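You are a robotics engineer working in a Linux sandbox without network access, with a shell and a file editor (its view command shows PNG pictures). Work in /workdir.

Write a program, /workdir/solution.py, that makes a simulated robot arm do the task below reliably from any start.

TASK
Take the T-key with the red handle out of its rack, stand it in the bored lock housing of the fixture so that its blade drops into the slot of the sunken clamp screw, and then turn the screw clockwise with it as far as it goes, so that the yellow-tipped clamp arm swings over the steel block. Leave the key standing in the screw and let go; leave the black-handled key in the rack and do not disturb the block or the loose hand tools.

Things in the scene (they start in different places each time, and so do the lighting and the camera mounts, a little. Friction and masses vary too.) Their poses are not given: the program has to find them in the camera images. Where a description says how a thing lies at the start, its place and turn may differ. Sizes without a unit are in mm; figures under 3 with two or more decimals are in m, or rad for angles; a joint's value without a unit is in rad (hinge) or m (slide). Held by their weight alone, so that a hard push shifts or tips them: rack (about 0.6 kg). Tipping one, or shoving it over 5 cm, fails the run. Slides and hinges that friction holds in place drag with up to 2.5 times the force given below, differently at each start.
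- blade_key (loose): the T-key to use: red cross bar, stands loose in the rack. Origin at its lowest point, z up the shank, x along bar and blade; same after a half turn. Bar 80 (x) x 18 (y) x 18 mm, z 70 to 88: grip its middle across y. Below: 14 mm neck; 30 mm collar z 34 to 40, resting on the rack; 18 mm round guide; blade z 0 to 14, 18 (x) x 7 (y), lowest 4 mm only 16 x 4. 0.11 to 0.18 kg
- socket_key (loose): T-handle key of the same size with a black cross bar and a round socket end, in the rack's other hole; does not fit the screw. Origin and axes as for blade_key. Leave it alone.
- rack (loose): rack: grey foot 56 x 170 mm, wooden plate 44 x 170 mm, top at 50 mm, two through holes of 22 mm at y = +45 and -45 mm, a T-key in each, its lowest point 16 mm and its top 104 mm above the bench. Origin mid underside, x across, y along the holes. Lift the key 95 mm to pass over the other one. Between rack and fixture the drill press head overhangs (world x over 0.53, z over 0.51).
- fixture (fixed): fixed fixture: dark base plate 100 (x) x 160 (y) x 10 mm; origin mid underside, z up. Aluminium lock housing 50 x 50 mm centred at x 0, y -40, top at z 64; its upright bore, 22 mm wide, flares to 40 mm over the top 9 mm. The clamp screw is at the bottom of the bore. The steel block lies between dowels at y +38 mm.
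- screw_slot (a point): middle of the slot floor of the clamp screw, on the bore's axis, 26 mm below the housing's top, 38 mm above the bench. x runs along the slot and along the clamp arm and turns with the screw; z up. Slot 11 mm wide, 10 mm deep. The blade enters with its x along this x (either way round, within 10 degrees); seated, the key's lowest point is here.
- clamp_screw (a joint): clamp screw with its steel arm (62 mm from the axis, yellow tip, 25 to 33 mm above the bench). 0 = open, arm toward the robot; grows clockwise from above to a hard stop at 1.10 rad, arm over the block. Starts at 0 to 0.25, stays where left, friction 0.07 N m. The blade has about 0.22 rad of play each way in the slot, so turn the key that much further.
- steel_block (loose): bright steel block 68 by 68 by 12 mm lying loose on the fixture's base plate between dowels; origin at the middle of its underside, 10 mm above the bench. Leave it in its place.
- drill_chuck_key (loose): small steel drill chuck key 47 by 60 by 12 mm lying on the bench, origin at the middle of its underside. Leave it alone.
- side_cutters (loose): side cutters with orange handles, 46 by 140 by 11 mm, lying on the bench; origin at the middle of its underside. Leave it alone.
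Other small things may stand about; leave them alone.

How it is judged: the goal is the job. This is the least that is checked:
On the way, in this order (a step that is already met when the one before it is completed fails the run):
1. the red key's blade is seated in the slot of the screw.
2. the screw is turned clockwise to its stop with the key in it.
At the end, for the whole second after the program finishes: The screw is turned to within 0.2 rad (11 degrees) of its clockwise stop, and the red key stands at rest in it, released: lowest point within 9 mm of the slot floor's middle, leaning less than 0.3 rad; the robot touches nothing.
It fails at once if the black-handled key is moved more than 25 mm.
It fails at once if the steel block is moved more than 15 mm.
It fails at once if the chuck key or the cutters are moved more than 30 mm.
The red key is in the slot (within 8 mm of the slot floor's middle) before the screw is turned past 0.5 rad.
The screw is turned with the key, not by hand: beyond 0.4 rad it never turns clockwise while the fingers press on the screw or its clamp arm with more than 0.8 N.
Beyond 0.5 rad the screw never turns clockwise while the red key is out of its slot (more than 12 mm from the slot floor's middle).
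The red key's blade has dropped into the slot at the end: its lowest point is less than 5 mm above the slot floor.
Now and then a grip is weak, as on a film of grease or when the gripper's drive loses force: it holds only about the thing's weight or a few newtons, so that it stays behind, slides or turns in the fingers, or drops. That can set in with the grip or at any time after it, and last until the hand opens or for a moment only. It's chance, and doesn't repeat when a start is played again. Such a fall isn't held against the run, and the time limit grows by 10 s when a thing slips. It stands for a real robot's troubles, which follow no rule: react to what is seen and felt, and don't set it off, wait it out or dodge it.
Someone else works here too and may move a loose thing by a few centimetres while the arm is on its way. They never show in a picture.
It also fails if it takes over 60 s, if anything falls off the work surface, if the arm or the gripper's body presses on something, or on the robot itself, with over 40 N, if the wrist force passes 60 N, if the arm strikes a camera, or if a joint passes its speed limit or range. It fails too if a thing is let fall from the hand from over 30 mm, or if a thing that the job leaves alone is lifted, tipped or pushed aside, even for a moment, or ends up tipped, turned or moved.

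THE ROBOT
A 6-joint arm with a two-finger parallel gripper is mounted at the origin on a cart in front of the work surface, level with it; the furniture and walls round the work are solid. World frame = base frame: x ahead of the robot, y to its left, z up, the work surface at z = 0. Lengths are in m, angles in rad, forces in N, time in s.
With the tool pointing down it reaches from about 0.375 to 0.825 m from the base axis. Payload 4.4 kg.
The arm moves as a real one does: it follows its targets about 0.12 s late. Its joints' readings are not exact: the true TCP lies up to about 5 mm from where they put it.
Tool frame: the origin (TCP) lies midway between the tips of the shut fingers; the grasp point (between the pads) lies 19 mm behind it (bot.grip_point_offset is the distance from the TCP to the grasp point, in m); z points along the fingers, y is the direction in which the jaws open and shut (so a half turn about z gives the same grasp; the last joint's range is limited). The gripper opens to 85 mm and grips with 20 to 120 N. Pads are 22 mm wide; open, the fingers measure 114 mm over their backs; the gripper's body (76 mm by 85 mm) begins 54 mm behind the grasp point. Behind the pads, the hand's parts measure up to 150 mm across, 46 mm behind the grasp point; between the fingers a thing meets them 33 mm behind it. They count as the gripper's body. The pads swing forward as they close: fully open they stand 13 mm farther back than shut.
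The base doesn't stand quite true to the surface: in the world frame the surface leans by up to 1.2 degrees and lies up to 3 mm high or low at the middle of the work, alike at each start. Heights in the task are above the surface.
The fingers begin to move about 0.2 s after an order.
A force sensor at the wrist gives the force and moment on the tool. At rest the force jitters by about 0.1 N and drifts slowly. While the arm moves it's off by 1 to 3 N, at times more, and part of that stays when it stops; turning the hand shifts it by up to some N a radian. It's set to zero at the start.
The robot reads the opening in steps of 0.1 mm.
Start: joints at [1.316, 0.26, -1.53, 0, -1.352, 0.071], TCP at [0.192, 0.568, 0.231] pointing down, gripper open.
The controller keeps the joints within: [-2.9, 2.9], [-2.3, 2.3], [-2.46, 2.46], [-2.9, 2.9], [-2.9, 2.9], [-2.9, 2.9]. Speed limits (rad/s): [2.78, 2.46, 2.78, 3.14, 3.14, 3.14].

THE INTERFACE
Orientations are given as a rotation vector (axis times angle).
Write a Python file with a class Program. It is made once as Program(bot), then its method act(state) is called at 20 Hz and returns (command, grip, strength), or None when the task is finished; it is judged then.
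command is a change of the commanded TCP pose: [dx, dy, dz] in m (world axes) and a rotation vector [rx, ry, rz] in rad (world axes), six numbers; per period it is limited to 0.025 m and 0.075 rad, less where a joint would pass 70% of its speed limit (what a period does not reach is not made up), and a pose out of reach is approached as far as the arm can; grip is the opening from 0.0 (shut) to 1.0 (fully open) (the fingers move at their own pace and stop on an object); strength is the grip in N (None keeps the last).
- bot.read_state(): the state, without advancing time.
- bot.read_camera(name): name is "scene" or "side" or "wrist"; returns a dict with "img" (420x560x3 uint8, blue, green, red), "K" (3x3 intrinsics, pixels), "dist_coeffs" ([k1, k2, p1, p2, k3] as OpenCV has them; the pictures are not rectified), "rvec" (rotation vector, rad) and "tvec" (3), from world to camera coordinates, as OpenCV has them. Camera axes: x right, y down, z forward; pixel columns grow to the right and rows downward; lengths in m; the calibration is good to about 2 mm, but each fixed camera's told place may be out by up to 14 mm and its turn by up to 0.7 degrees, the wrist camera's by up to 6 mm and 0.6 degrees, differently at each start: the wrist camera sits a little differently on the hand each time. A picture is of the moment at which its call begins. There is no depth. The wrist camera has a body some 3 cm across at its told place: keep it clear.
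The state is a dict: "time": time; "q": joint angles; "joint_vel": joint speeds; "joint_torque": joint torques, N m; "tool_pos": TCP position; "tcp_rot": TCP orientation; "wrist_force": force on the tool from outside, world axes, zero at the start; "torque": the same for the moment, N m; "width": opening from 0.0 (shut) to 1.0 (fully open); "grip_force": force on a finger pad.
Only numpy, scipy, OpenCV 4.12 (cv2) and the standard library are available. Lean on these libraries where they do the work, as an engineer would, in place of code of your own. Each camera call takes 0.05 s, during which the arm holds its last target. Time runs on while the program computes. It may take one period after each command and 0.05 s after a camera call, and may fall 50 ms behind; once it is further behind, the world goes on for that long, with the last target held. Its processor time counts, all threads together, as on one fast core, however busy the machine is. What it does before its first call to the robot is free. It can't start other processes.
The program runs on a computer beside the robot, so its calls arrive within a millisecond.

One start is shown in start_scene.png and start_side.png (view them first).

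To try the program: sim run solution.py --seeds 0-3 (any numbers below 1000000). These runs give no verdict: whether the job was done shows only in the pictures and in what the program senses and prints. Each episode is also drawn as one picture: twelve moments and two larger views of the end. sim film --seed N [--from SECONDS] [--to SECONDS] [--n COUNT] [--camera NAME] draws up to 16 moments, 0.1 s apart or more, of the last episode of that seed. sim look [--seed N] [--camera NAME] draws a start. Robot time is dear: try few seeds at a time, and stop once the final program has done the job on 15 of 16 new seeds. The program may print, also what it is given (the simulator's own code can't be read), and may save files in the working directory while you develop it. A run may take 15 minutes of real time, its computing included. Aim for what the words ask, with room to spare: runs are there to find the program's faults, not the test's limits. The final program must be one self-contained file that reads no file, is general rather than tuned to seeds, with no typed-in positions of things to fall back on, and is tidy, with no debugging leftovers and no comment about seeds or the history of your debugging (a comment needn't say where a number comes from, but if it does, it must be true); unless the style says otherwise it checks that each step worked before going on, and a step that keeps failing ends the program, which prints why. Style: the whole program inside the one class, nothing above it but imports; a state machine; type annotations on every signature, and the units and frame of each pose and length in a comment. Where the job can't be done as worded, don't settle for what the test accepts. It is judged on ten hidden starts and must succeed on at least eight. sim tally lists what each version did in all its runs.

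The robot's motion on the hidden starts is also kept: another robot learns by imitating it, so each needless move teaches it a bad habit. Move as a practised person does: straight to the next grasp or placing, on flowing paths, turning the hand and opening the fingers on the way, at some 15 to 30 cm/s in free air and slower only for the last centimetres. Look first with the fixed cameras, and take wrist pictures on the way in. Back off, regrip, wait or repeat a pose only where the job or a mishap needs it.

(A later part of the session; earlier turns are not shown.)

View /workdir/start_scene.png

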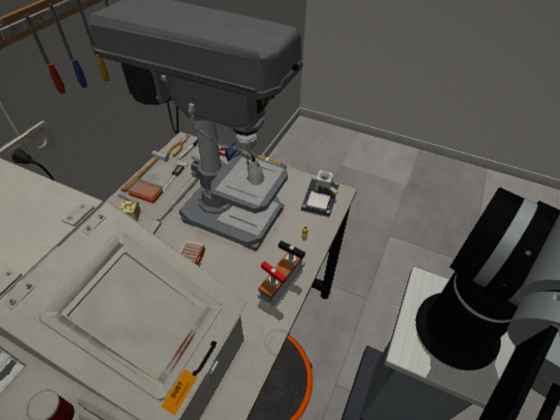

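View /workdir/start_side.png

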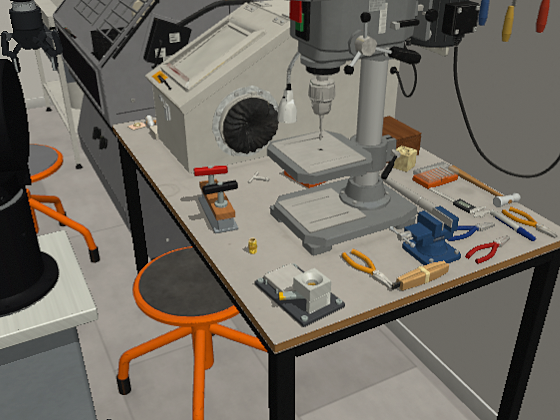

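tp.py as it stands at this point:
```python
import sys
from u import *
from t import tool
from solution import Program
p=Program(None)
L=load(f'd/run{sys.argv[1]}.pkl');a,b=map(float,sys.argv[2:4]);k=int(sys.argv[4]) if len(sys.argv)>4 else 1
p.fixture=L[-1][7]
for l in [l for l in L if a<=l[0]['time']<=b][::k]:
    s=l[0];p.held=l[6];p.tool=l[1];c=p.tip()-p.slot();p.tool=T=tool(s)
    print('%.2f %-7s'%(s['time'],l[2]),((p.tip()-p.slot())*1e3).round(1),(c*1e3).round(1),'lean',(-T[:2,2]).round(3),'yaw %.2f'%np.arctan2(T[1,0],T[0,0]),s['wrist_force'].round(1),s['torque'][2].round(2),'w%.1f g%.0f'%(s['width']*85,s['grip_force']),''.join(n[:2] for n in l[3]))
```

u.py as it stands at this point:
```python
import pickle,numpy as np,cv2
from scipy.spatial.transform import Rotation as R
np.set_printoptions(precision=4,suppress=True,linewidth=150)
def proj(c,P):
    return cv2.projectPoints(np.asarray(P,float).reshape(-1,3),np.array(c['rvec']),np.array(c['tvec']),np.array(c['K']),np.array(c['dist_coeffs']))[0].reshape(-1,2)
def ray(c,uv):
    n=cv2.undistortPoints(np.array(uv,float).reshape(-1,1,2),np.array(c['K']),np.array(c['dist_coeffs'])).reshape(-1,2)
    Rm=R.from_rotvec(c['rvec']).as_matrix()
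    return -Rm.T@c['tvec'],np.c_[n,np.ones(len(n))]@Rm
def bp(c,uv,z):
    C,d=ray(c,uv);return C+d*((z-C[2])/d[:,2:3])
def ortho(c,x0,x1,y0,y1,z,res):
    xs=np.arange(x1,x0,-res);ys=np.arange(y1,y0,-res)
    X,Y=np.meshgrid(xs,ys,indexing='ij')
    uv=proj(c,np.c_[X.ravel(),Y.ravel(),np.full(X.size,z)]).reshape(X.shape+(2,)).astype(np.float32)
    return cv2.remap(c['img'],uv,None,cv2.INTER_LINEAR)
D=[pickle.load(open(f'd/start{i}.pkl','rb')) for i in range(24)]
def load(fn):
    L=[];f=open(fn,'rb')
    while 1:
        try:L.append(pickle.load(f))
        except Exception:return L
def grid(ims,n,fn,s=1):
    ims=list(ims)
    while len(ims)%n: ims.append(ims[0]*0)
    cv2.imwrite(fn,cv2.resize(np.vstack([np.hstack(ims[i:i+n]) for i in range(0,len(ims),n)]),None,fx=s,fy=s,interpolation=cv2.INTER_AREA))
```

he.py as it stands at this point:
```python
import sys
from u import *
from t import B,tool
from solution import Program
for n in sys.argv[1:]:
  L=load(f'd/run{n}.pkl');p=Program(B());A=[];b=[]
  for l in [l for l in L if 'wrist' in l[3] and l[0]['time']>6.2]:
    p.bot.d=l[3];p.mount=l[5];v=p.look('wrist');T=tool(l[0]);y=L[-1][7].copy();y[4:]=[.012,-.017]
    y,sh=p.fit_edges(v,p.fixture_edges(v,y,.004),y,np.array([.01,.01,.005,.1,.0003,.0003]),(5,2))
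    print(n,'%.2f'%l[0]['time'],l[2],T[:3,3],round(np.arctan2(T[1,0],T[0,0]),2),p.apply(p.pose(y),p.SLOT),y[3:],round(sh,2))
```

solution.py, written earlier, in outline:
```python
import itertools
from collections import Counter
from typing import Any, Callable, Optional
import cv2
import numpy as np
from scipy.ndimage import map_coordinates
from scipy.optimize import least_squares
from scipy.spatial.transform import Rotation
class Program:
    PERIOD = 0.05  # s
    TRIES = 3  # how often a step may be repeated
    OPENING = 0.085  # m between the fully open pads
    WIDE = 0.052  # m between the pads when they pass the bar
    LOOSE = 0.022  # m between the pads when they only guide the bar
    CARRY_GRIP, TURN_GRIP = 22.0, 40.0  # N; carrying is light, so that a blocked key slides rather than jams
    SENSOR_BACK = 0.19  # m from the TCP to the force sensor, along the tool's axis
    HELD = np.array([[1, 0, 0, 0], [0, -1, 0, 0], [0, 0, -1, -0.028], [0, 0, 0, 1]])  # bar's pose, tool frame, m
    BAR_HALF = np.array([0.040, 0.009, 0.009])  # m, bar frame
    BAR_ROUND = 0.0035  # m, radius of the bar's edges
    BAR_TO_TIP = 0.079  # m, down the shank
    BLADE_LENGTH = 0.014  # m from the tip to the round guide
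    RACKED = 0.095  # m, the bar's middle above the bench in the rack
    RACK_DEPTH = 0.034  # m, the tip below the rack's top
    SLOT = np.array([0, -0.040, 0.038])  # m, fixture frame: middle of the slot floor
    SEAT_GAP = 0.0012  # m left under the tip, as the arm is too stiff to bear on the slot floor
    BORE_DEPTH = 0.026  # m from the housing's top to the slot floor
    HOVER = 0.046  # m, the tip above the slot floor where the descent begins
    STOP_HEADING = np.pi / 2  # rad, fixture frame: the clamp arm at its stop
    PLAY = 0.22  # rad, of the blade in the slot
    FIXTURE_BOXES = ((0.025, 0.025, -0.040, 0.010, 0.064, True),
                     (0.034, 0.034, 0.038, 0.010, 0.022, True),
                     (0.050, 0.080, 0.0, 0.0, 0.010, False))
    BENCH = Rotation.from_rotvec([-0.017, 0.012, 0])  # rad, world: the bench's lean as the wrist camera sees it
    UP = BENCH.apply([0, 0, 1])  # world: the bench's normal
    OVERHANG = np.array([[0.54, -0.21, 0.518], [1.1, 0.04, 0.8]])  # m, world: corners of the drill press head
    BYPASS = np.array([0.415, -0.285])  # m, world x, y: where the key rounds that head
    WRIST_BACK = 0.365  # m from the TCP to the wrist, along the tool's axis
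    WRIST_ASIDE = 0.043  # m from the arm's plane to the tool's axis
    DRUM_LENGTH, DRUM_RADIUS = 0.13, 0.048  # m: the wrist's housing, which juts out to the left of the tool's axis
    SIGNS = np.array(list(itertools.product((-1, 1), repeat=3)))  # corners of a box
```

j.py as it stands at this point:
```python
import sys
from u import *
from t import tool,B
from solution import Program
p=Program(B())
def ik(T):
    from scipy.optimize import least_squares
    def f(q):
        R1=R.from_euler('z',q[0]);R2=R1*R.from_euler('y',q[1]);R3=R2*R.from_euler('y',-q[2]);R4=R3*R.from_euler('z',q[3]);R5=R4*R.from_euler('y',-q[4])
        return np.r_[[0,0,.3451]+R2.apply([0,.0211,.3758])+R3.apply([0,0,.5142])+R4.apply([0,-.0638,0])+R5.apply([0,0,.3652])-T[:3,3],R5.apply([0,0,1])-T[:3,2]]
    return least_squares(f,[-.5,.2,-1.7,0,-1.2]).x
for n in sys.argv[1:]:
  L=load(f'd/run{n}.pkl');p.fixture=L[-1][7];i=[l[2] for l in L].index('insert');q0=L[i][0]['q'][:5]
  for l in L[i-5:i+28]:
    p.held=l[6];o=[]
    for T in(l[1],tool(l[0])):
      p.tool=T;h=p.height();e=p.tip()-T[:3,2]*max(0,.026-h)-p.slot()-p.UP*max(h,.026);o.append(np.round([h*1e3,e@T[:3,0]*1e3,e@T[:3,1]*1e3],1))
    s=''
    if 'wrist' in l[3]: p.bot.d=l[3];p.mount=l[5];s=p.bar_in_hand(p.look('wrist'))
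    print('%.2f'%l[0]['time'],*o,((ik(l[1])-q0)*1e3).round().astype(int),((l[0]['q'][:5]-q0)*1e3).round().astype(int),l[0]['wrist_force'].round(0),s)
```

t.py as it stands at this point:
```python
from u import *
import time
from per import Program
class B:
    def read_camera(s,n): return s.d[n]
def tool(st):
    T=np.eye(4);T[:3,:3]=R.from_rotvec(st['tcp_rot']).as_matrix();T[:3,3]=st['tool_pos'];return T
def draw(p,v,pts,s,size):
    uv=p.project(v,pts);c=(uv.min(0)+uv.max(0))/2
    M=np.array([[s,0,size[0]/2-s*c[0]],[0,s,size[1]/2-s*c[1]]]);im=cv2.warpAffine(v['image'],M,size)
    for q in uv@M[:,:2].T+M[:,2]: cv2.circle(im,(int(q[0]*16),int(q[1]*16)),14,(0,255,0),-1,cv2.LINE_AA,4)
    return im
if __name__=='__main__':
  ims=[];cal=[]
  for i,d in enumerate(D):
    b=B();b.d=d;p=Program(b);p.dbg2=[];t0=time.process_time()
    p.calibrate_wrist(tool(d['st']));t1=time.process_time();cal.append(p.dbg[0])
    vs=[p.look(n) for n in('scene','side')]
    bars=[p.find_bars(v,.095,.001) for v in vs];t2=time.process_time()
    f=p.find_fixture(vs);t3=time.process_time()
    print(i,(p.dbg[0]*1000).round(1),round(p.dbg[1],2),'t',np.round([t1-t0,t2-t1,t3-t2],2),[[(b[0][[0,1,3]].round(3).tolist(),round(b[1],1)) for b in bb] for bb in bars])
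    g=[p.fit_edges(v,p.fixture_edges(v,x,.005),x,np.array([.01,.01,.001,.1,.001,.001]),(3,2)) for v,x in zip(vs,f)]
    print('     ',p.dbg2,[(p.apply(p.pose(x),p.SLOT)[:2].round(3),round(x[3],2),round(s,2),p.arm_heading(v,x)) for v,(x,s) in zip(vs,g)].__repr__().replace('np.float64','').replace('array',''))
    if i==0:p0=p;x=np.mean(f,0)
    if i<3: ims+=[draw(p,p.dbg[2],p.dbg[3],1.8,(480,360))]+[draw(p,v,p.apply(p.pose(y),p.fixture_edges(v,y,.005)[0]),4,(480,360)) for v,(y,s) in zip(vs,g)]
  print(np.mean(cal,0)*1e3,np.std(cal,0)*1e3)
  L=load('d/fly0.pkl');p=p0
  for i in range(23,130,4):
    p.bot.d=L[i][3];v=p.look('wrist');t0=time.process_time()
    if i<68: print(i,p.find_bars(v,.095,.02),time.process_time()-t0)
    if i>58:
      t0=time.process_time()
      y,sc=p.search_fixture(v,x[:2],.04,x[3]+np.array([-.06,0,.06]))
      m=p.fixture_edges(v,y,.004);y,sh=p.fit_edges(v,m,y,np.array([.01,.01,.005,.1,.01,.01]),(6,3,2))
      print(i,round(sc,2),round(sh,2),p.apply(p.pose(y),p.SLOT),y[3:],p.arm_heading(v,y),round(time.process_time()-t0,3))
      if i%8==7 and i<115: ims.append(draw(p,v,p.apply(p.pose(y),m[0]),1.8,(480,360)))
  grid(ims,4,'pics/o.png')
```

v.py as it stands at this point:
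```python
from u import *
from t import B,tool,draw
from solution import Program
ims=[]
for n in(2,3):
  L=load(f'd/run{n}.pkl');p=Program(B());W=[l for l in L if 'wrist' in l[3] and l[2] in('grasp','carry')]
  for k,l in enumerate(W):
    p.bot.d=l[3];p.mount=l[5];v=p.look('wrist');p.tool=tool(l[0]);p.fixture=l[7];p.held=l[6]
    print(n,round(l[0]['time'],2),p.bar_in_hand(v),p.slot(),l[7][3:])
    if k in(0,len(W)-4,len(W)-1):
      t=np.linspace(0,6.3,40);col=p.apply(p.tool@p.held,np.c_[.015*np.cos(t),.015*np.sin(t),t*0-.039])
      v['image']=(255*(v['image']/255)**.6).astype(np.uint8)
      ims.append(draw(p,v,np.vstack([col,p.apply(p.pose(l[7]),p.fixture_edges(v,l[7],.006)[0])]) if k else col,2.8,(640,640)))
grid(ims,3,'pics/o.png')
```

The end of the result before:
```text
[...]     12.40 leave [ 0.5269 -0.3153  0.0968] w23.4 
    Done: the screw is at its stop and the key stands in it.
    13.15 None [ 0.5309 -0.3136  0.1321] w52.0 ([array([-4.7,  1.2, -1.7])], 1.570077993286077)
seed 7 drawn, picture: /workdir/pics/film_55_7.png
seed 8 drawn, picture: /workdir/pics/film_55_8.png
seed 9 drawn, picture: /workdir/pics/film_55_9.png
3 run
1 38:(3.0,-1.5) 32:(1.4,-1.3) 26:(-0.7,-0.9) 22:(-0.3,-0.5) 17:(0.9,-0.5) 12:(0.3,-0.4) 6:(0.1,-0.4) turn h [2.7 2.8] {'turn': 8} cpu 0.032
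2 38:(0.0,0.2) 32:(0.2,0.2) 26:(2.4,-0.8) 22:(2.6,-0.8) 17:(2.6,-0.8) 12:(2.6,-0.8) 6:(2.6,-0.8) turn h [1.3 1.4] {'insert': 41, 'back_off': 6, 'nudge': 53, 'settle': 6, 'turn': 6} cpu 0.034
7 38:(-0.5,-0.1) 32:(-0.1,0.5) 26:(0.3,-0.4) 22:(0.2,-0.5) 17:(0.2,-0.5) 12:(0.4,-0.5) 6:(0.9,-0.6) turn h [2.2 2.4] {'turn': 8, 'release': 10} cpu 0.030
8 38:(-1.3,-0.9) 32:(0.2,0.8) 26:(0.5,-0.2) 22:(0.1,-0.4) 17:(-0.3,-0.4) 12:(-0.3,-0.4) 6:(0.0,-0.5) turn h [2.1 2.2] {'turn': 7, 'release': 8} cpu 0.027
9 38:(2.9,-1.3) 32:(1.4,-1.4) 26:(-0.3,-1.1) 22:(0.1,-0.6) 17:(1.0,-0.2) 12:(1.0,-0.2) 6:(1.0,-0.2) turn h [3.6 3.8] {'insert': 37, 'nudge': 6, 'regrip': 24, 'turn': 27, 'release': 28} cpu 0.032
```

```bash
cd /workdir; sed -i "s/l\[0\]\['wrist_force'\].round(0),s/l[0]['wrist_force'].round(0),l[0]['joint_torque'][:5].round(0),s/; s/L\[i-5:i+28\]/L[i-12:i+22]/" j.py; python3 j.py 2 9 | cut -c1-175; python3 tp.py 2 9.1 10.2
```

```text
5.95 [ 60.7 -60.3  11.3] [ 65.4 -83.5  -7. ] [  14 -103  -88  -33  -63] [  69 -141 -122  -55  -93] [-1. -1. -1.] [ 13. -41.  36.  -6.  -4.] 
6.00 [ 60.1 -52.5  11.5] [ 65.8 -78.9   0.7] [  8 -92 -77 -26 -53] [  53 -132 -112  -55  -93] [-1.  0. -1.] [-43. -16.  58.   6.   9.] 
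6.05 [ 58.9 -39.5  10.2] [ 65.8 -72.2   7.4] [ -2 -78 -65 -12 -31] [  36 -124 -103  -51  -85] [-2. -0. -0.] [-9.  5. 70.  8.  8.] [ 0.0018  0.     -0.0318]
6.15 [ 57.7 -35.6   9.4] [ 65.2 -56.5  13.1] [ -2 -69 -57 -10 -27] [  12 -107  -84  -35  -63] [-1. -0. -1.] [ 13. -10.  53.   6.   7.] 
6.20 [ 56.4 -31.8   8.6] [ 64.3 -49.8  12.7] [ -2 -59 -49  -9 -24] [  6 -98 -76 -28 -53] [-0. -0. -1.] [-10.  23.  66.   7.   8.] 
6.25 [ 54.  -24.2   6.7] [ 63.  -42.6  11. ] [ -2 -41 -35  -6 -17] [  2 -89 -68 -19 -40] [ 0. -1. -1.] [-5. 25. 68.  4.  6.] [ 0.0018  0.     -0.0319]
6.35 [ 52.8 -20.4   5.7] [ 59.3 -33.7   8.8] [ -2 -32 -27  -5 -13] [  0 -68 -53 -12 -28] [-0.  0. -1.] [-13. -24.  56.   5.   7.] 
6.40 [ 51.5 -16.6   4.8] [ 57.2 -30.7   7.8] [ -2 -23 -19  -3  -9] [  0 -58 -47 -10 -24] [-1. -0. -2.] [-13.  19.  76.   6.   7.] 
6.45 [49.  -9.1  2.6] [ 55.3 -26.6   6.5] [-2 -5 -4  0 -2] [  0 -48 -39  -8 -19] [-0. -0. -1.] [-14.  10.  75.   5.   7.] [ 0.0018  0.     -0.0318]
6.55 [47.8 -5.4  1.6] [ 52.1 -18.7   4.4] [-1  4  3  1  1] [  0 -27 -23  -5 -12] [ 0. -0. -1.] [-16. -45.  55.   5.   7.] 
6.60 [46.8 -2.5  0.7] [ 50.7 -15.3   3.5] [-1 11  9  2  4] [  0 -18 -16  -4  -8] [-1. -1. -2.] [-15.   4.  74.   6.   7.] 
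6.65 [45.  -1.9  0.6] [ 49.5 -11.1   2.4] [ 1 18 13 -1  3] [ 0 -9 -8 -2 -4] [-1. -0. -2.] [-14.  -1.  71.   5.   7.] 
6.70 [42.6 -0.4  0.1] [48.4 -6.8  1.3] [ 2 27 19 -3  4] [0 0 0 0 0] [ 1. -0. -2.] [-12. -19.  61.   5.   6.] 
6.75 [40.  0. -0.] [47.2 -3.6  0.8] [ 4 35 22 -6  4] [0 9 8 0 2] [ 1. -0. -1.] [ -1. -24.  54.   4.   6.] 
6.80 [38.  0. -0.] [45.7 -1.5  0.5] [ 6 41 25 -8  3] [ 0 17 14  0  3] [ 1. -0. -1.] [ 11. -17.  54.   1.   7.] 
6.85 [36.  0.  0.] [43.5 -0.2  0.3] [  8  47  28 -11   3] [ 0 25 19  0  4] [ 1. -0. -1.] [ 24. -20.  53.  -3.   7.] 
6.90 [34.  0. -0.] [41.   0.1  0.1] [  9  53  31 -14   2] [ 0 32 22  0  4] [-0. -1. -1.] [ 31. -27.  55.  -9.   6.] 
6.95 [32. -0.  0.] [38.4  0.   0.1] [ 11  59  34 -17   1] [ 2 39 25 -2  4] [-0. -0. -1.] [ 29. -29.  59.  -9.   6.] 
7.00 [30.  0. -0.] [36.  -0.1  0.6] [ 13  65  36 -20   0] [ 4 45 27 -6  4] [ 0. -1. -1.] [ 27. -26.  63.  -7.   5.] 
7.05 [28. -0. -0.] [33.9 -0.1  0.5] [ 14  71  39 -22   0] [  6  51  29 -10   4] [-0. -0. -1.] [ 24. -21.  65.  -8.   3.] 
7.10 [26. -0. -0.] [32.1  0.2  0.2] [ 16  77  42 -25  -1] [  9  57  32 -14   4] [-0. -0. -1.] [ 22. -15.  66.  -8.   2.] 
7.15 [24. -0.  0.] [30.5  0.7 -0.2] [ 18  84  46 -28  -2] [ 11  62  34 -17   4] [ 0. -0. -1.] [ 21. -11.  65.  -8.  -0.] 
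7.20 [22. -0.  0.] [29.   1.3 -0.5] [ 19  90  49 -30  -3] [ 14  68  38 -20   4] [-0. -0. -1.] [21. -8. 64. -8. -2.] 
7.25 [20.  0. -0.] [27.3  2.  -0.7] [ 21  96  52 -33  -4] [ 16  74  41 -23   4] [-1. -0. -1.] [21. -7. 63. -8. -5.] 
7.30 [18.  0. -0.] [25.5  2.5 -0.9] [ 23 103  55 -36  -5] [ 18  80  44 -26   4] [-0. -0. -1.] [21. -8. 62. -8. -7.] 
7.35 [24.9 -5.4 -0.6] [23.9  2.6 -0.8] [ 19  68  28 -27   1] [ 20  86  48 -30   2] [-5.  5. 41.] [22. -7. 58. -7. -6.] 
7.40 [ 33.4 -10.2  -0.7] [22.6  2.8 -0.5] [ 16  36   9 -20  -2] [ 21  92  53 -33  -1] [-3.  1. -0.] [ 15. -78.  19.  -4.  -4.] [ 0.0014  0.     -0.0314]
7.50 [ 36.5 -10.6  -0.7] [21.3  0.5 -0.5] [ 14  26   4 -16   0] [ 22  91  49 -34  -1] [ 0. -1. -2.] [   2. -248.  -32.    4.    0.] 
7.55 [38.8 -9.3 -0.7] [22.6 -2.6 -0.5] [ 11  20   3 -11   2] [ 22  81  39 -33  -1] [ 0. -1. -2.] [ -14. -284.  -28.    7.   -0.] 
7.60 [43.5 -6.8 -0.6] [25.8 -6.3 -1.6] [ 5  9  0 -2  6] [ 22  65  27 -28  -1] [ 5. -4. -1.] [ -28. -180.    7.    6.    0.] [ 0.0013  0.     -0.0314]
7.70 [44.8 -6.1 -0.6] [37.  -9.6 -2.9] [ 3  6 -1  0  7] [ 19  27   6 -18  -1] [-1.  0. -2.] [-29.  -1.  37.   5.   4.] 
7.75 [45.4 -5.8 -0.6] [43.  -8.5 -2.9] [ 2  5 -1  2  8] [ 16  13   3 -13  -1] [-0.  0. -2.] [-33.   1.  26.   6.   8.] 
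7.80 [45.  -5.4 -0.6] [48.1 -6.1 -2.8] [2 6 0 1 8] [12  3  1 -7  1] [-1.  0. -0.] [-20.  17.  16.   5.   7.] 
7.85 [44.  -5.4 -0.6] [51.4 -3.6 -2.1] [3 9 1 0 8] [ 8 -3  1 -4  4] [-1. -1. -0.] [-12.  22.  11.   5.   6.] 
6.30 [ 58.  -50.6  11.8] [ 63.9 -72.   23.5] [-15 -91 -62 -39 -68] [  10  -67  -16 -125 -171] [-2. -1. -2.] [ 14. -77.   5.   7.   9.] 
6.35 [ 57.2 -46.3  10.9] [ 63.9 -65.3  21.5] [-17 -88 -62 -29 -56] [   1  -76  -27 -104 -143] [-2. -0. -2.] [-21. -74.  -8.  11.  11.] 
6.40 [ 55.4 -38.5   9.1] [ 64.1 -56.   17.8] [-14 -72 -51 -23 -45] [  -7  -85  -39  -75 -109] [ 0. -0. -2.] [-13. -30.  14.   4.   5.] [ 0.0005  0.     -0.0315]
6.50 [ 54.5 -34.7   8.3] [ 63.5 -47.9  15. ] [-13 -64 -45 -20 -39] [-18 -95 -55 -42 -73] [-0.  0. -2.] [ 5. 37. 46.  5.  7.] 
6.55 [ 53.5 -30.9   7.4] [ 63.5 -44.3  14.1] [-11 -56 -39 -17 -34] [-18 -94 -56 -36 -62] [ 1.  1. -0.] [  9. 107.  67.   6.   8.] 
6.60 [ 51.7 -23.2   5.5] [ 62.2 -40.6  13.2] [ -8 -40 -28 -11 -23] [-18 -89 -55 -29 -52] [-1.  0. -1.] [ 26. 108.  82.   5.   7.] [ 0.0005  0.     -0.0315]
6.70 [ 50.9 -19.4   4.6] [ 56.8 -34.5  11.1] [ -7 -32 -22  -8 -17] [-17 -69 -46 -21 -39] [-0. -0. -2.] [27. 13. 69.  6.  8.] 
6.75 [ 50.  -15.7   3.7] [ 54.  -31.3   9.7] [ -5 -24 -16  -5 -12] [-15 -57 -40 -18 -34] [-1. -0. -3.] [29. 24. 77.  6.  8.] 
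6.80 [48.1 -8.2  1.9] [ 51.6 -26.6   7.9] [-1 -7 -3 -1 -3] [-12 -45 -33 -14 -26] [-1. -0. -2.] [24. -4. 70.  6.  7.] [ 0.0005  0.     -0.0315]
6.90 [47.1 -4.5  1.1] [ 47.8 -18.6   4.7] [0 1 3 1 2] [ -7 -23 -18  -7 -15] [ 0. -0. -2.] [ 20. -62.  54.   6.   7.] 
6.95 [46.5 -1.9  0.5] [ 46.6 -15.4   3.5] [2 7 8 3 5] [ -5 -15 -13  -5 -11] [-1. -0. -2.] [26. -9. 73.  6.  8.] 
7.00 [44.6 -1.5  0.3] [ 46.2 -11.    2.2] [ 6 16 14 -5  1] [-2 -7 -7 -2 -5] [-2. -0. -1.] [22. -7. 71.  6.  7.] 
7.05 [42.3 -0.3  0.1] [46.1 -6.7  1.1] [ 15  35  33 -24 -12] [0 0 0 0 0] [-0. -0. -2.] [ 23. -13.  64.   5.   7.] 
7.10 [40.  0. -0.] [45.9 -3.6  0.2] [ 22  48  44 -37 -22] [2 7 7 0 2] [-1. -1. -2.] [35. 16. 73. -2.  5.] 
7.15 [38. -0. -0.] [45.7 -0.5 -1. ] [ 28  60  56 -49 -32] [ 7 15 15 -2  2] [-0. -0. -2.] [ 43.  65.  94. -13.  -6.] 
7.20 [36.  0. -0.] [45.1  1.9 -0.6] [ 34  73  67 -62 -42] [ 13  26  26 -15  -3] [ 0. -1. -2.] [32. 62. 86. -9. -8.] 
7.25 [34.  0. -0.] [43.7  2.3 -0.5] [ 39  85  79 -73 -52] [ 20  39  40 -30 -14] [-1. -0. -2.] [23. 39. 73. -7. -6.] 
7.30 [32.  0. -0.] [41.6  2.9 -0.9] [ 45  98  91 -85 -63] [ 27  53  54 -44 -26] [-0. -1. -1.] [20. 15. 63. -8. -6.] 
7.35 [30. -0.  0.] [38.8  3.1 -1.2] [ 51 111 103 -96 -73] [ 34  69  67 -57 -37] [ 0. -1. -1.] [19. -5. 60. -8. -6.] 
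7.40 [28.  0. -0.] [35.5  2.5 -1.4] [  56  124  115 -107  -84] [ 40  84  80 -70 -48] [-0. -1. -1.] [ 20. -18.  62.  -8.  -6.] 
7.45 [26. -0. -0.] [32.2  1.5 -1.4] [  62  137  128 -117  -95] [ 46  98  91 -82 -59] [-0. -0. -1.] [ 22. -24.  66.  -8.  -6.] 
7.50 [24.  0. -0.] [29.2  0.5 -1.3] [  67  151  141 -127 -107] [ 52 112 102 -93 -70] [-1. -1. -2.] [ 23. -24.  70.  -8.  -6.] 
7.55 [22.  0.  0.] [26.8 -0.2 -1.2] [  73  165  155 -137 -118] [  57  125  114 -104  -81] [-1. -0. -2.] [ 24. -19.  73.  -8.  -6.] 
7.60 [20.1 -0.  -0. ] [24.9 -0.6 -0.9] [  78  179  168 -147 -130] [  62  137  126 -115  -93] [-1. -0. -2.] [24. -9. 75. -8. -6.] 
7.65 [18.1 -0.   0. ] [23.6 -0.5 -0.7] [  83  194  181 -156 -141] [  67  150  138 -126 -104] [-1. -1. -2.] [24. -2. 75. -8. -6.] 
7.70 [16.1  0.  -0. ] [22.4 -0.1 -0.6] [  88  208  195 -165 -153] [  73  163  152 -136 -116] [-1. -0. -1.] [23.  2. 72. -8. -7.] 
7.75 [14.1  0.   0. ] [21.1  0.5 -0.5] [  93  222  208 -174 -165] [  78  176  166 -145 -128] [-1. -0. -1.] [23.  2. 69. -8. -7.] 
7.80 [12.  0. -0.] [19.6  0.9 -0.5] [  98  236  222 -182 -177] [  83  190  180 -155 -140] [-1. -0. -2.] [23. -0. 68. -8. -7.] 
7.85 [19.1 -1.  -0.1] [18.1  1.  -0.2] [  81  185  173 -152 -136] [  88  204  194 -164 -152] [-10.   4.  36.] [23.  0. 62. -6. -5.] 
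7.90 [19.1 -1.  -0.1] [16.2  1.3 -0.2] [  81  185  173 -152 -136] [  93  218  208 -173 -164] [-6.  0.  0.] [  -3. -130.   12.   -3.   -1.] 
7.95 [19.1 -1.  -0.1] [13.6  1.7 -0.5] [  81  185  173 -152 -136] [  94  226  213 -174 -165] [-5. -1. -2.] [ -40. -366.  -78.    9.   12.] 
8.00 [19.1 -1.  -0.1] [12.1  1.4 -0.9] [  81  185  173 -152 -136] [  92  222  205 -168 -155] [-5. -2. -2.] [ -24. -291.  -43.    8.    8.] 
8.05 [19.1 -1.  -0.1] [12.2 -0.7 -1.7] [  81  185  173 -152 -136] [  89  211  191 -161 -146] [ 1. -0. -3.] [ -13. -174.   10.    4.    6.] 
8.10 [18.1 -1.  -0.1] [14.4 -2.7 -1.7] [  84  192  180 -157 -142] [  87  198  179 -158 -141] [ 2. -5. -3.] [-12. -79.  40.   5.   4.] 
9.10 insert  [-2.9  4.1 22.5] [-3.5  4.1 19. ] lean [-0.038  0.018] yaw -0.65 [ 0.2 -0.6 -0.9] 0.0 w17.6 g25 
9.15 insert  [-2.9  4.1 21.7] [-3.5  4.1 18. ] lean [-0.036  0.018] yaw -0.65 [ 0.5 -1.3 -1.2] -0.01 w17.6 g25 
9.20 insert  [-2.8  3.9 21. ] [-2.7  4.7 22. ] lean [-0.034  0.019] yaw -0.65 [ 0.2  0.  18.4] -0.01 w17.6 g27 
9.25 nudge   [-2.3  3.6 20.6] [-2.7  4.7 22. ] lean [-0.032  0.019] yaw -0.65 [-1.6  1.3 24.6] 0.0 w17.6 g28 
9.30 nudge   [-2.3  3.6 20.4] [-2.7  4.7 22. ] lean [-0.032  0.019] yaw -0.65 [-1.6  1.   4.3] 0.01 w17.6 g26 
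9.35 nudge   [-2.3  3.6 21. ] [-2.7  4.7 22. ] lean [-0.033  0.02 ] yaw -0.65 [ 0.7 -1.  -1.3] 0.0 w17.6 g25 
9.40 nudge   [-1.3  4.  21.7] [-2.7  4.7 22. ] lean [-0.038  0.02 ] yaw -0.64 [-0.1 -0.3 -1. ] -0.01 w17.6 g25 
9.45 insert  [-0.7  5.  22.3] [-2.6  4.7 21. ] lean [-0.042  0.019] yaw -0.64 [ 0.1 -0.5 -1. ] -0.01 w17.6 g25 
9.50 insert  [-0.8  5.5 22.8] [-2.6  4.7 20. ] lean [-0.044  0.019] yaw -0.64 [ 0.5 -2.1 -1.6] -0.02 w17.6 g25 
9.55 insert  [-1.   5.6 23.1] [-2.6  4.7 19. ] lean [-0.046  0.02 ] yaw -0.64 [ 0.6 -2.2 -1.3] -0.02 w17.6 g25 
9.60 insert  [-1.2  5.5 23.2] [-2.6  4.7 18. ] lean [-0.046  0.02 ] yaw -0.65 [ 0.7 -2.4 -0.9] -0.01 w17.6 g25 
9.65 insert  [-1.2  5.5 23.1] [-2.6  4.7 17. ] lean [-0.046  0.02 ] yaw -0.65 [ 0.6 -2.4 -0.2] -0.01 w17.6 g25 
9.70 insert  [-1.4  5.6 22.6] [-2.6  4.6 16. ] lean [-0.045  0.019] yaw -0.65 [ 1.2 -3.4  0.2] -0.03 w17.6 g25 
9.75 insert  [-2.   5.9 21.2] [-2.2  3.9 22.3] lean [-0.043  0.018] yaw -0.65 [ 2.1 -5.1 10.2] -0.05 w17.6 g26 
9.80 nudge   [-2.1  5.9 19.9] [-2.2  3.9 22.3] lean [-0.041  0.017] yaw -0.65 [ 0.8 -6.3 52.7] -0.03 w17.7 g32 
9.85 nudge   [-1.6  5.6 19.5] [-2.2  3.9 22.3] lean [-0.041  0.017] yaw -0.65 [ 0.  -4.2 27.1] -0.0 w17.6 g28 
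9.90 nudge   [-1.6  5.2 19.7] [-2.2  3.9 22.3] lean [-0.041  0.017] yaw -0.65 [ 1.6 -1.6 17.7] 0.01 w17.6 g27 
9.95 nudge   [-1.8  4.9 19.7] [-2.2  3.9 22.3] lean [-0.041  0.017] yaw -0.65 [ 3.7  0.2 17.4] 0.01 w17.6 g27 
10.00 nudge   [-1.9  4.8 19.7] [-2.2  3.9 22.3] lean [-0.041  0.017] yaw -0.65 [ 4.2  0.7 15.9] 0.01 w17.6 g27 
10.05 nudge   [-1.9  4.8 19.7] [-2.2  3.9 22.3] lean [-0.041  0.017] yaw -0.65 [ 4.1  0.2 15. ] -0.0 w17.6 g27 
10.10 nudge   [-1.9  4.8 19.7] [-2.2  3.9 22.3] lean [-0.041  0.017] yaw -0.65 [ 4.   0.1 14.4] -0.01 w17.6 g27 
10.15 nudge   [-2.1  4.8 19.5] [-2.2  3.9 22.3] lean [-0.041  0.017] yaw -0.65 [ 0.7 -4.1 -3.1] -0.05 w17.6 g25 
10.20 insert  [-2.1  4.8 19.6] [-2.2  3.9 21.3] lean [-0.041  0.017] yaw -0.65 [ 1.5 -5.5 -0.9] -0.04 w17.6 g25
```

```bash
cd /workdir; cat > he.py <<'E'
import sys
from u import *
from t import B,tool
from solution import Program
X=[];Y=[]
for n in sys.argv[1:]:
  L=load(f'd/run{n}.pkl');p=Program(B());p.fixture=L[-1][7];s0=p.slot();rows=[]
  for i,l in enumerate(L):
    if 'wrist' not in l[3] or l[0]['tool_pos'][1]>-.17 or l[2] not in('carry','insert','leave'): continue
    p.bot.d=l[3];p.mount=l[5];v=p.look('wrist');T=tool(l[0]);y=L[-1][7].copy();y[3:]=(p.BENCH*R.from_euler('z',y[3])).as_euler('ZYX')
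    y,sh=p.fit_edges(v,p.fixture_edges(v,y,.004),y,np.array([.01,.01,.005,.1,.00003,.00003]),(5,2))
    cam=lambda k:p.apply(tool(L[min(k,len(L)-1)][0]),np.array([0,0,.11]));tm=lambda k:L[min(k,len(L)-1)][0]['time']
    vel=(cam(i)-cam(i-1))/(tm(i)-tm(i-1))
    rows.append((l[2],p.apply(p.pose(y),p.SLOT)-s0,vel,T[:3,3]-s0,sh));
    if l[2]=='insert':Rz=T[:3,:3]
  print(n,'mount rot',R.from_matrix(p.mount[:3,:3]).as_rotvec())
  for r in rows: print('  %-7s'%r[0],(r[1]@Rz*1e3).round(1),'v',(r[2]@Rz*1e3).round(),'at',(r[3]@Rz*1e3).round(),round(r[4],2))
E
python3 he.py 1 2 3 5 7 8 9
```

```text
1 mount rot [ 0.      0.0006 -0.0026]
  carry   [ 0.5  1.5 -0.1] v [ 77. 250.  21.] at [-129.  -42. -122.] 0.65
  carry   [ 0.4  0.8 -0. ] v [ 86. 245.   4.] at [-112.    5. -121.] 0.72
  carry   [-0.1  0.5 -0.9] v [ 74. 180.  14.] at [ -98.   44. -119.] 0.68
  carry   [-0.1  0.2 -0.5] v [286. -79.  27.] at [ -73.   59. -114.] 0.67
  carry   [ 0.2 -0.1  0.7] v [ 197. -167.  -35.] at [ -58.   46. -113.] 0.58
  carry   [-0.1  0.4 -1. ] v [ 85. -36.  14.] at [ -48.   35. -113.] 0.52
  carry   [ 0.2  0.5 -0.2] v [ 68. -69.  68.] at [-37.  24. -99.] 0.52
  insert  [ 0.5  1.4 -0.3] v [-16.   5.  29.] at [  0.  -1. -52.] 0.33
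  leave   [0.9 1.3 0.1] v [  57.  -16. -107.] at [  2.  -2. -87.] 0.46
2 mount rot [ 0.     -0.0013  0.0052]
  carry   [0.1 0.2 0.2] v [160. 217. -26.] at [-124.  -65. -106.] 0.46
  carry   [0.4 1.3 0.5] v [126. 223. -37.] at [ -98.  -23. -113.] 0.84
  carry   [0.5 0.6 0.2] v [147. 114.   1.] at [ -73.   10. -117.] 0.78
  carry   [-0.1 -0.6  0.8] v [155. -49.  26.] at [ -46.   13. -113.] 0.67
  carry   [0.  0.1 0.5] v [ 84. -29.  38.] at [ -30.    9. -106.] 0.63
  insert  [ 0.   0.4 -0.3] v [-3.  2. 18.] at [ -5.  -1. -53.] 0.49
  leave   [-1.   0.2 -0.3] v [   6.   -2. -119.] at [  1.  -0. -88.] 0.48
3 mount rot [ 0.      0.0003 -0.0014]
  carry   [0.5 1.  1.1] v [140. 221.  11.] at [-111.  -64. -120.] 0.7
  carry   [0.2 0.2 1.2] v [136. 214.   3.] at [ -84.  -23. -119.] 0.81
  carry   [ 0. -0. -0.] v [195.  75.  30.] at [ -56.    6. -116.] 0.83
  carry   [-0.  -0.1 -0.4] v [125. -43.  15.] at [ -34.    9. -111.] 0.63
  insert  [ 0.5  0.4 -0.6] v [-6.  2. 32.] at [  1.  -1. -55.] 0.48
  leave   [1.  0.4 0.1] v [  38.   -4. -127.] at [  3.  -0. -86.] 0.58
5 mount rot [ 0.0001 -0.0012  0.0039]
  carry   [1.  1.4 1. ] v [152. 215.  19.] at [-145.  -64. -125.] 0.62
  carry   [0.6 0.8 0.9] v [143. 219.  14.] at [-118.  -23. -122.] 0.67
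  carry   [0.4 0.2 0.7] v [130. 176.  14.] at [ -93.   15. -119.] 0.76
  carry   [ 0.1 -0.1  0.3] v [202. -60.  22.] at [ -63.   30. -115.] 0.8
  carry   [ 0.1  0.1 -0.1] v [ 96. -58.  30.] at [ -40.   21. -110.] 0.65
  carry   [0.3 0.2 0.9] v [ 85. -46.  16.] at [ -27.   14. -106.] 0.54
  insert  [ 0.6  0.6 -1.7] v [-14.   5.  38.] at [  1.  -1. -53.] 0.43
  leave   [ 0.2  0.6 -0.1] v [   8.    0. -120.] at [  3.  -2. -90.] 0.5
7 mount rot [ 0.0001  0.0017 -0.0058]
  carry   [0.6 0.8 1. ] v [150. 216.  15.] at [-122.  -60. -124.] 0.68
  carry   [0.2 0.3 0.6] v [145. 213.  14.] at [ -94.  -20. -122.] 0.78
  carry   [ 0. -0.  0.] v [198.  82.  32.] at [ -65.   11. -117.] 0.83
  carry   [-0.1 -0.3 -0.1] v [142. -52.  15.] at [ -40.   13. -113.] 0.7
  insert  [ 0.7  0.1 -1.1] v [-5.  2. 22.] at [  1.  -1. -54.] 0.52
  leave   [ 0.8 -0.7 -0.9] v [ -3.   4. -96.] at [  2.  -2. -88.] 0.53
8 mount rot [ 0.     -0.0022  0.0075]
  carry   [0.8 1.4 0.2] v [124. 234.  16.] at [ -97.  -84. -126.] 0.72
  carry   [0.3 0.7 0.2] v [145. 220. -24.] at [ -74.  -41. -125.] 0.78
  carry   [ 0. -0.  0.] v [173. 121.  31.] at [ -48.   -6. -128.] 0.73
  carry   [-0.5 -0.7  0.1] v [104. -19.  63.] at [ -31.    4. -117.] 0.66
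  insert  [-0.5 -0.6 -0.7] v [-5.  3. 21.] at [ -1.  -1. -53.] 0.59
  leave   [-0.9 -1.  -0.9] v [ 24.   0. -93.] at [  3.  -0. -90.] 0.58
9 mount rot [ 0.     -0.      0.0002]
  carry   [1.8 4.6 3.1] v [ 74. 257. -35.] at [-141.  -95. -106.] 0.21
  carry   [0.2 0.3 0.4] v [ 45. 257. -26.] at [-129.  -46. -111.] 0.15
  carry   [0.5 1.3 0.9] v [ 63. 217. -27.] at [-117.   -2. -117.] 0.43
  carry   [0.9 0.6 0. ] v [321. -11.  12.] at [ -92.   23. -117.] 0.55
  carry   [ 0.9 -0.4  1. ] v [223. -84. -12.] at [ -68.   22. -115.] 0.64
  carry   [ 0.3 -0.1  1.3] v [ 84. -23.  24.] at [ -55.   19. -112.] 0.62
  carry   [0.2 0.2 0.6] v [100. -39.  47.] at [ -41.   14. -101.] 0.6
  insert  [-0.3  1.3  0.1] v [-13.   1.  26.] at [ -0.  -1. -54.] 0.36
  leave   [-1.4  2.2  0.1] v [ 41.   3. -81.] at [  4.  -2. -90.] 0.31
```

```bash
cd /workdir; cat > v.py <<'E'
from u import *
from t import B,tool,draw
from solution import Program
ims=[]
for n in(2,9,7,3):
  L=load(f'd/run{n}.pkl');p=Program(B());W=[l for l in L if 'wrist' in l[3] and l[2] in('grasp','carry','insert')]
  k=max(i for i,l in enumerate(W) if l[2]=='carry')
  for l in (W[0],W[7],W[k-3],W[k],W[-1]):
    p.bot.d=l[3];p.mount=l[5];v=p.look('wrist');p.tool=tool(l[0]);p.held=l[6]
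    t=np.linspace(-1.8,.6,14);col=p.apply(p.tool@p.held,np.c_[.015*np.cos(t),.015*np.sin(t),t*0-.045])
    v['image']=(255*(v['image']/255)**.6).astype(np.uint8)
    ims.append(draw(p,v,col,8,(380,380)))
  print(n,[ (l[0]['wrist_force'][0].round(1),l[0]['torque'][1].round(2)) for l in L if l[2]=='carry'][:14].__repr__().replace('np.float64',''))
grid(ims,5,'pics/o.png')
E
python3 v.py
```

View /workdir/pics/o.png

```text
2 [((-0.7), (0.09)), ((-0.7), (0.09)), ((-0.6), (0.09)), ((-0.5), (-0.01)), ((0.2), (-0.08)), ((0.2), (-0.09)), ((-0.0), (-0.04)), ((-0.0), (-0.03)), ((-0.3), (0.02)), ((0.6), (-0.06)), ((0.7), (-0.03)), ((-0.8), (0.06)), ((0.6), (-0.03)), ((1.0), (-0.04))]
9 [((-0.8), (0.09)), ((-0.8), (0.1)), ((-0.7), (0.08)), ((-0.6), (0.06)), ((0.6), (-0.07)), ((0.9), (-0.35)), ((-0.2), (-0.06)), ((0.1), (-0.04)), ((-0.5), (-0.12)), ((-0.5), (-0.02)), ((0.5), (-0.07)), ((-0.1), (-0.0)), ((0.1), (-0.02)), ((0.6), (-0.06))]
7 [((-1.0), (0.11)), ((-1.0), (0.1)), ((-1.0), (0.1)), ((-0.9), (0.09)), ((0.5), (-0.05)), ((0.8), (-0.28)), ((-0.0), (-0.04)), ((0.3), (-0.03)), ((-0.2), (-0.11)), ((1.2), (-0.07)), ((1.6), (-0.08)), ((-1.2), (0.05)), ((0.1), (-0.07)), ((0.1), (-0.06))]
3 [((-0.5), (0.05)), ((-0.5), (0.07)), ((-0.5), (0.04)), ((-0.6), (0.05)), ((0.1), (-0.06)), ((0.6), (-0.14)), ((0.8), (-0.03)), ((1.0), (-0.03)), ((0.1), (-0.04)), ((0.2), (-0.02)), ((0.5), (-0.07)), ((0.1), (-0.03)), ((0.0), (-0.06)), ((0.8), (-0.06))]
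```

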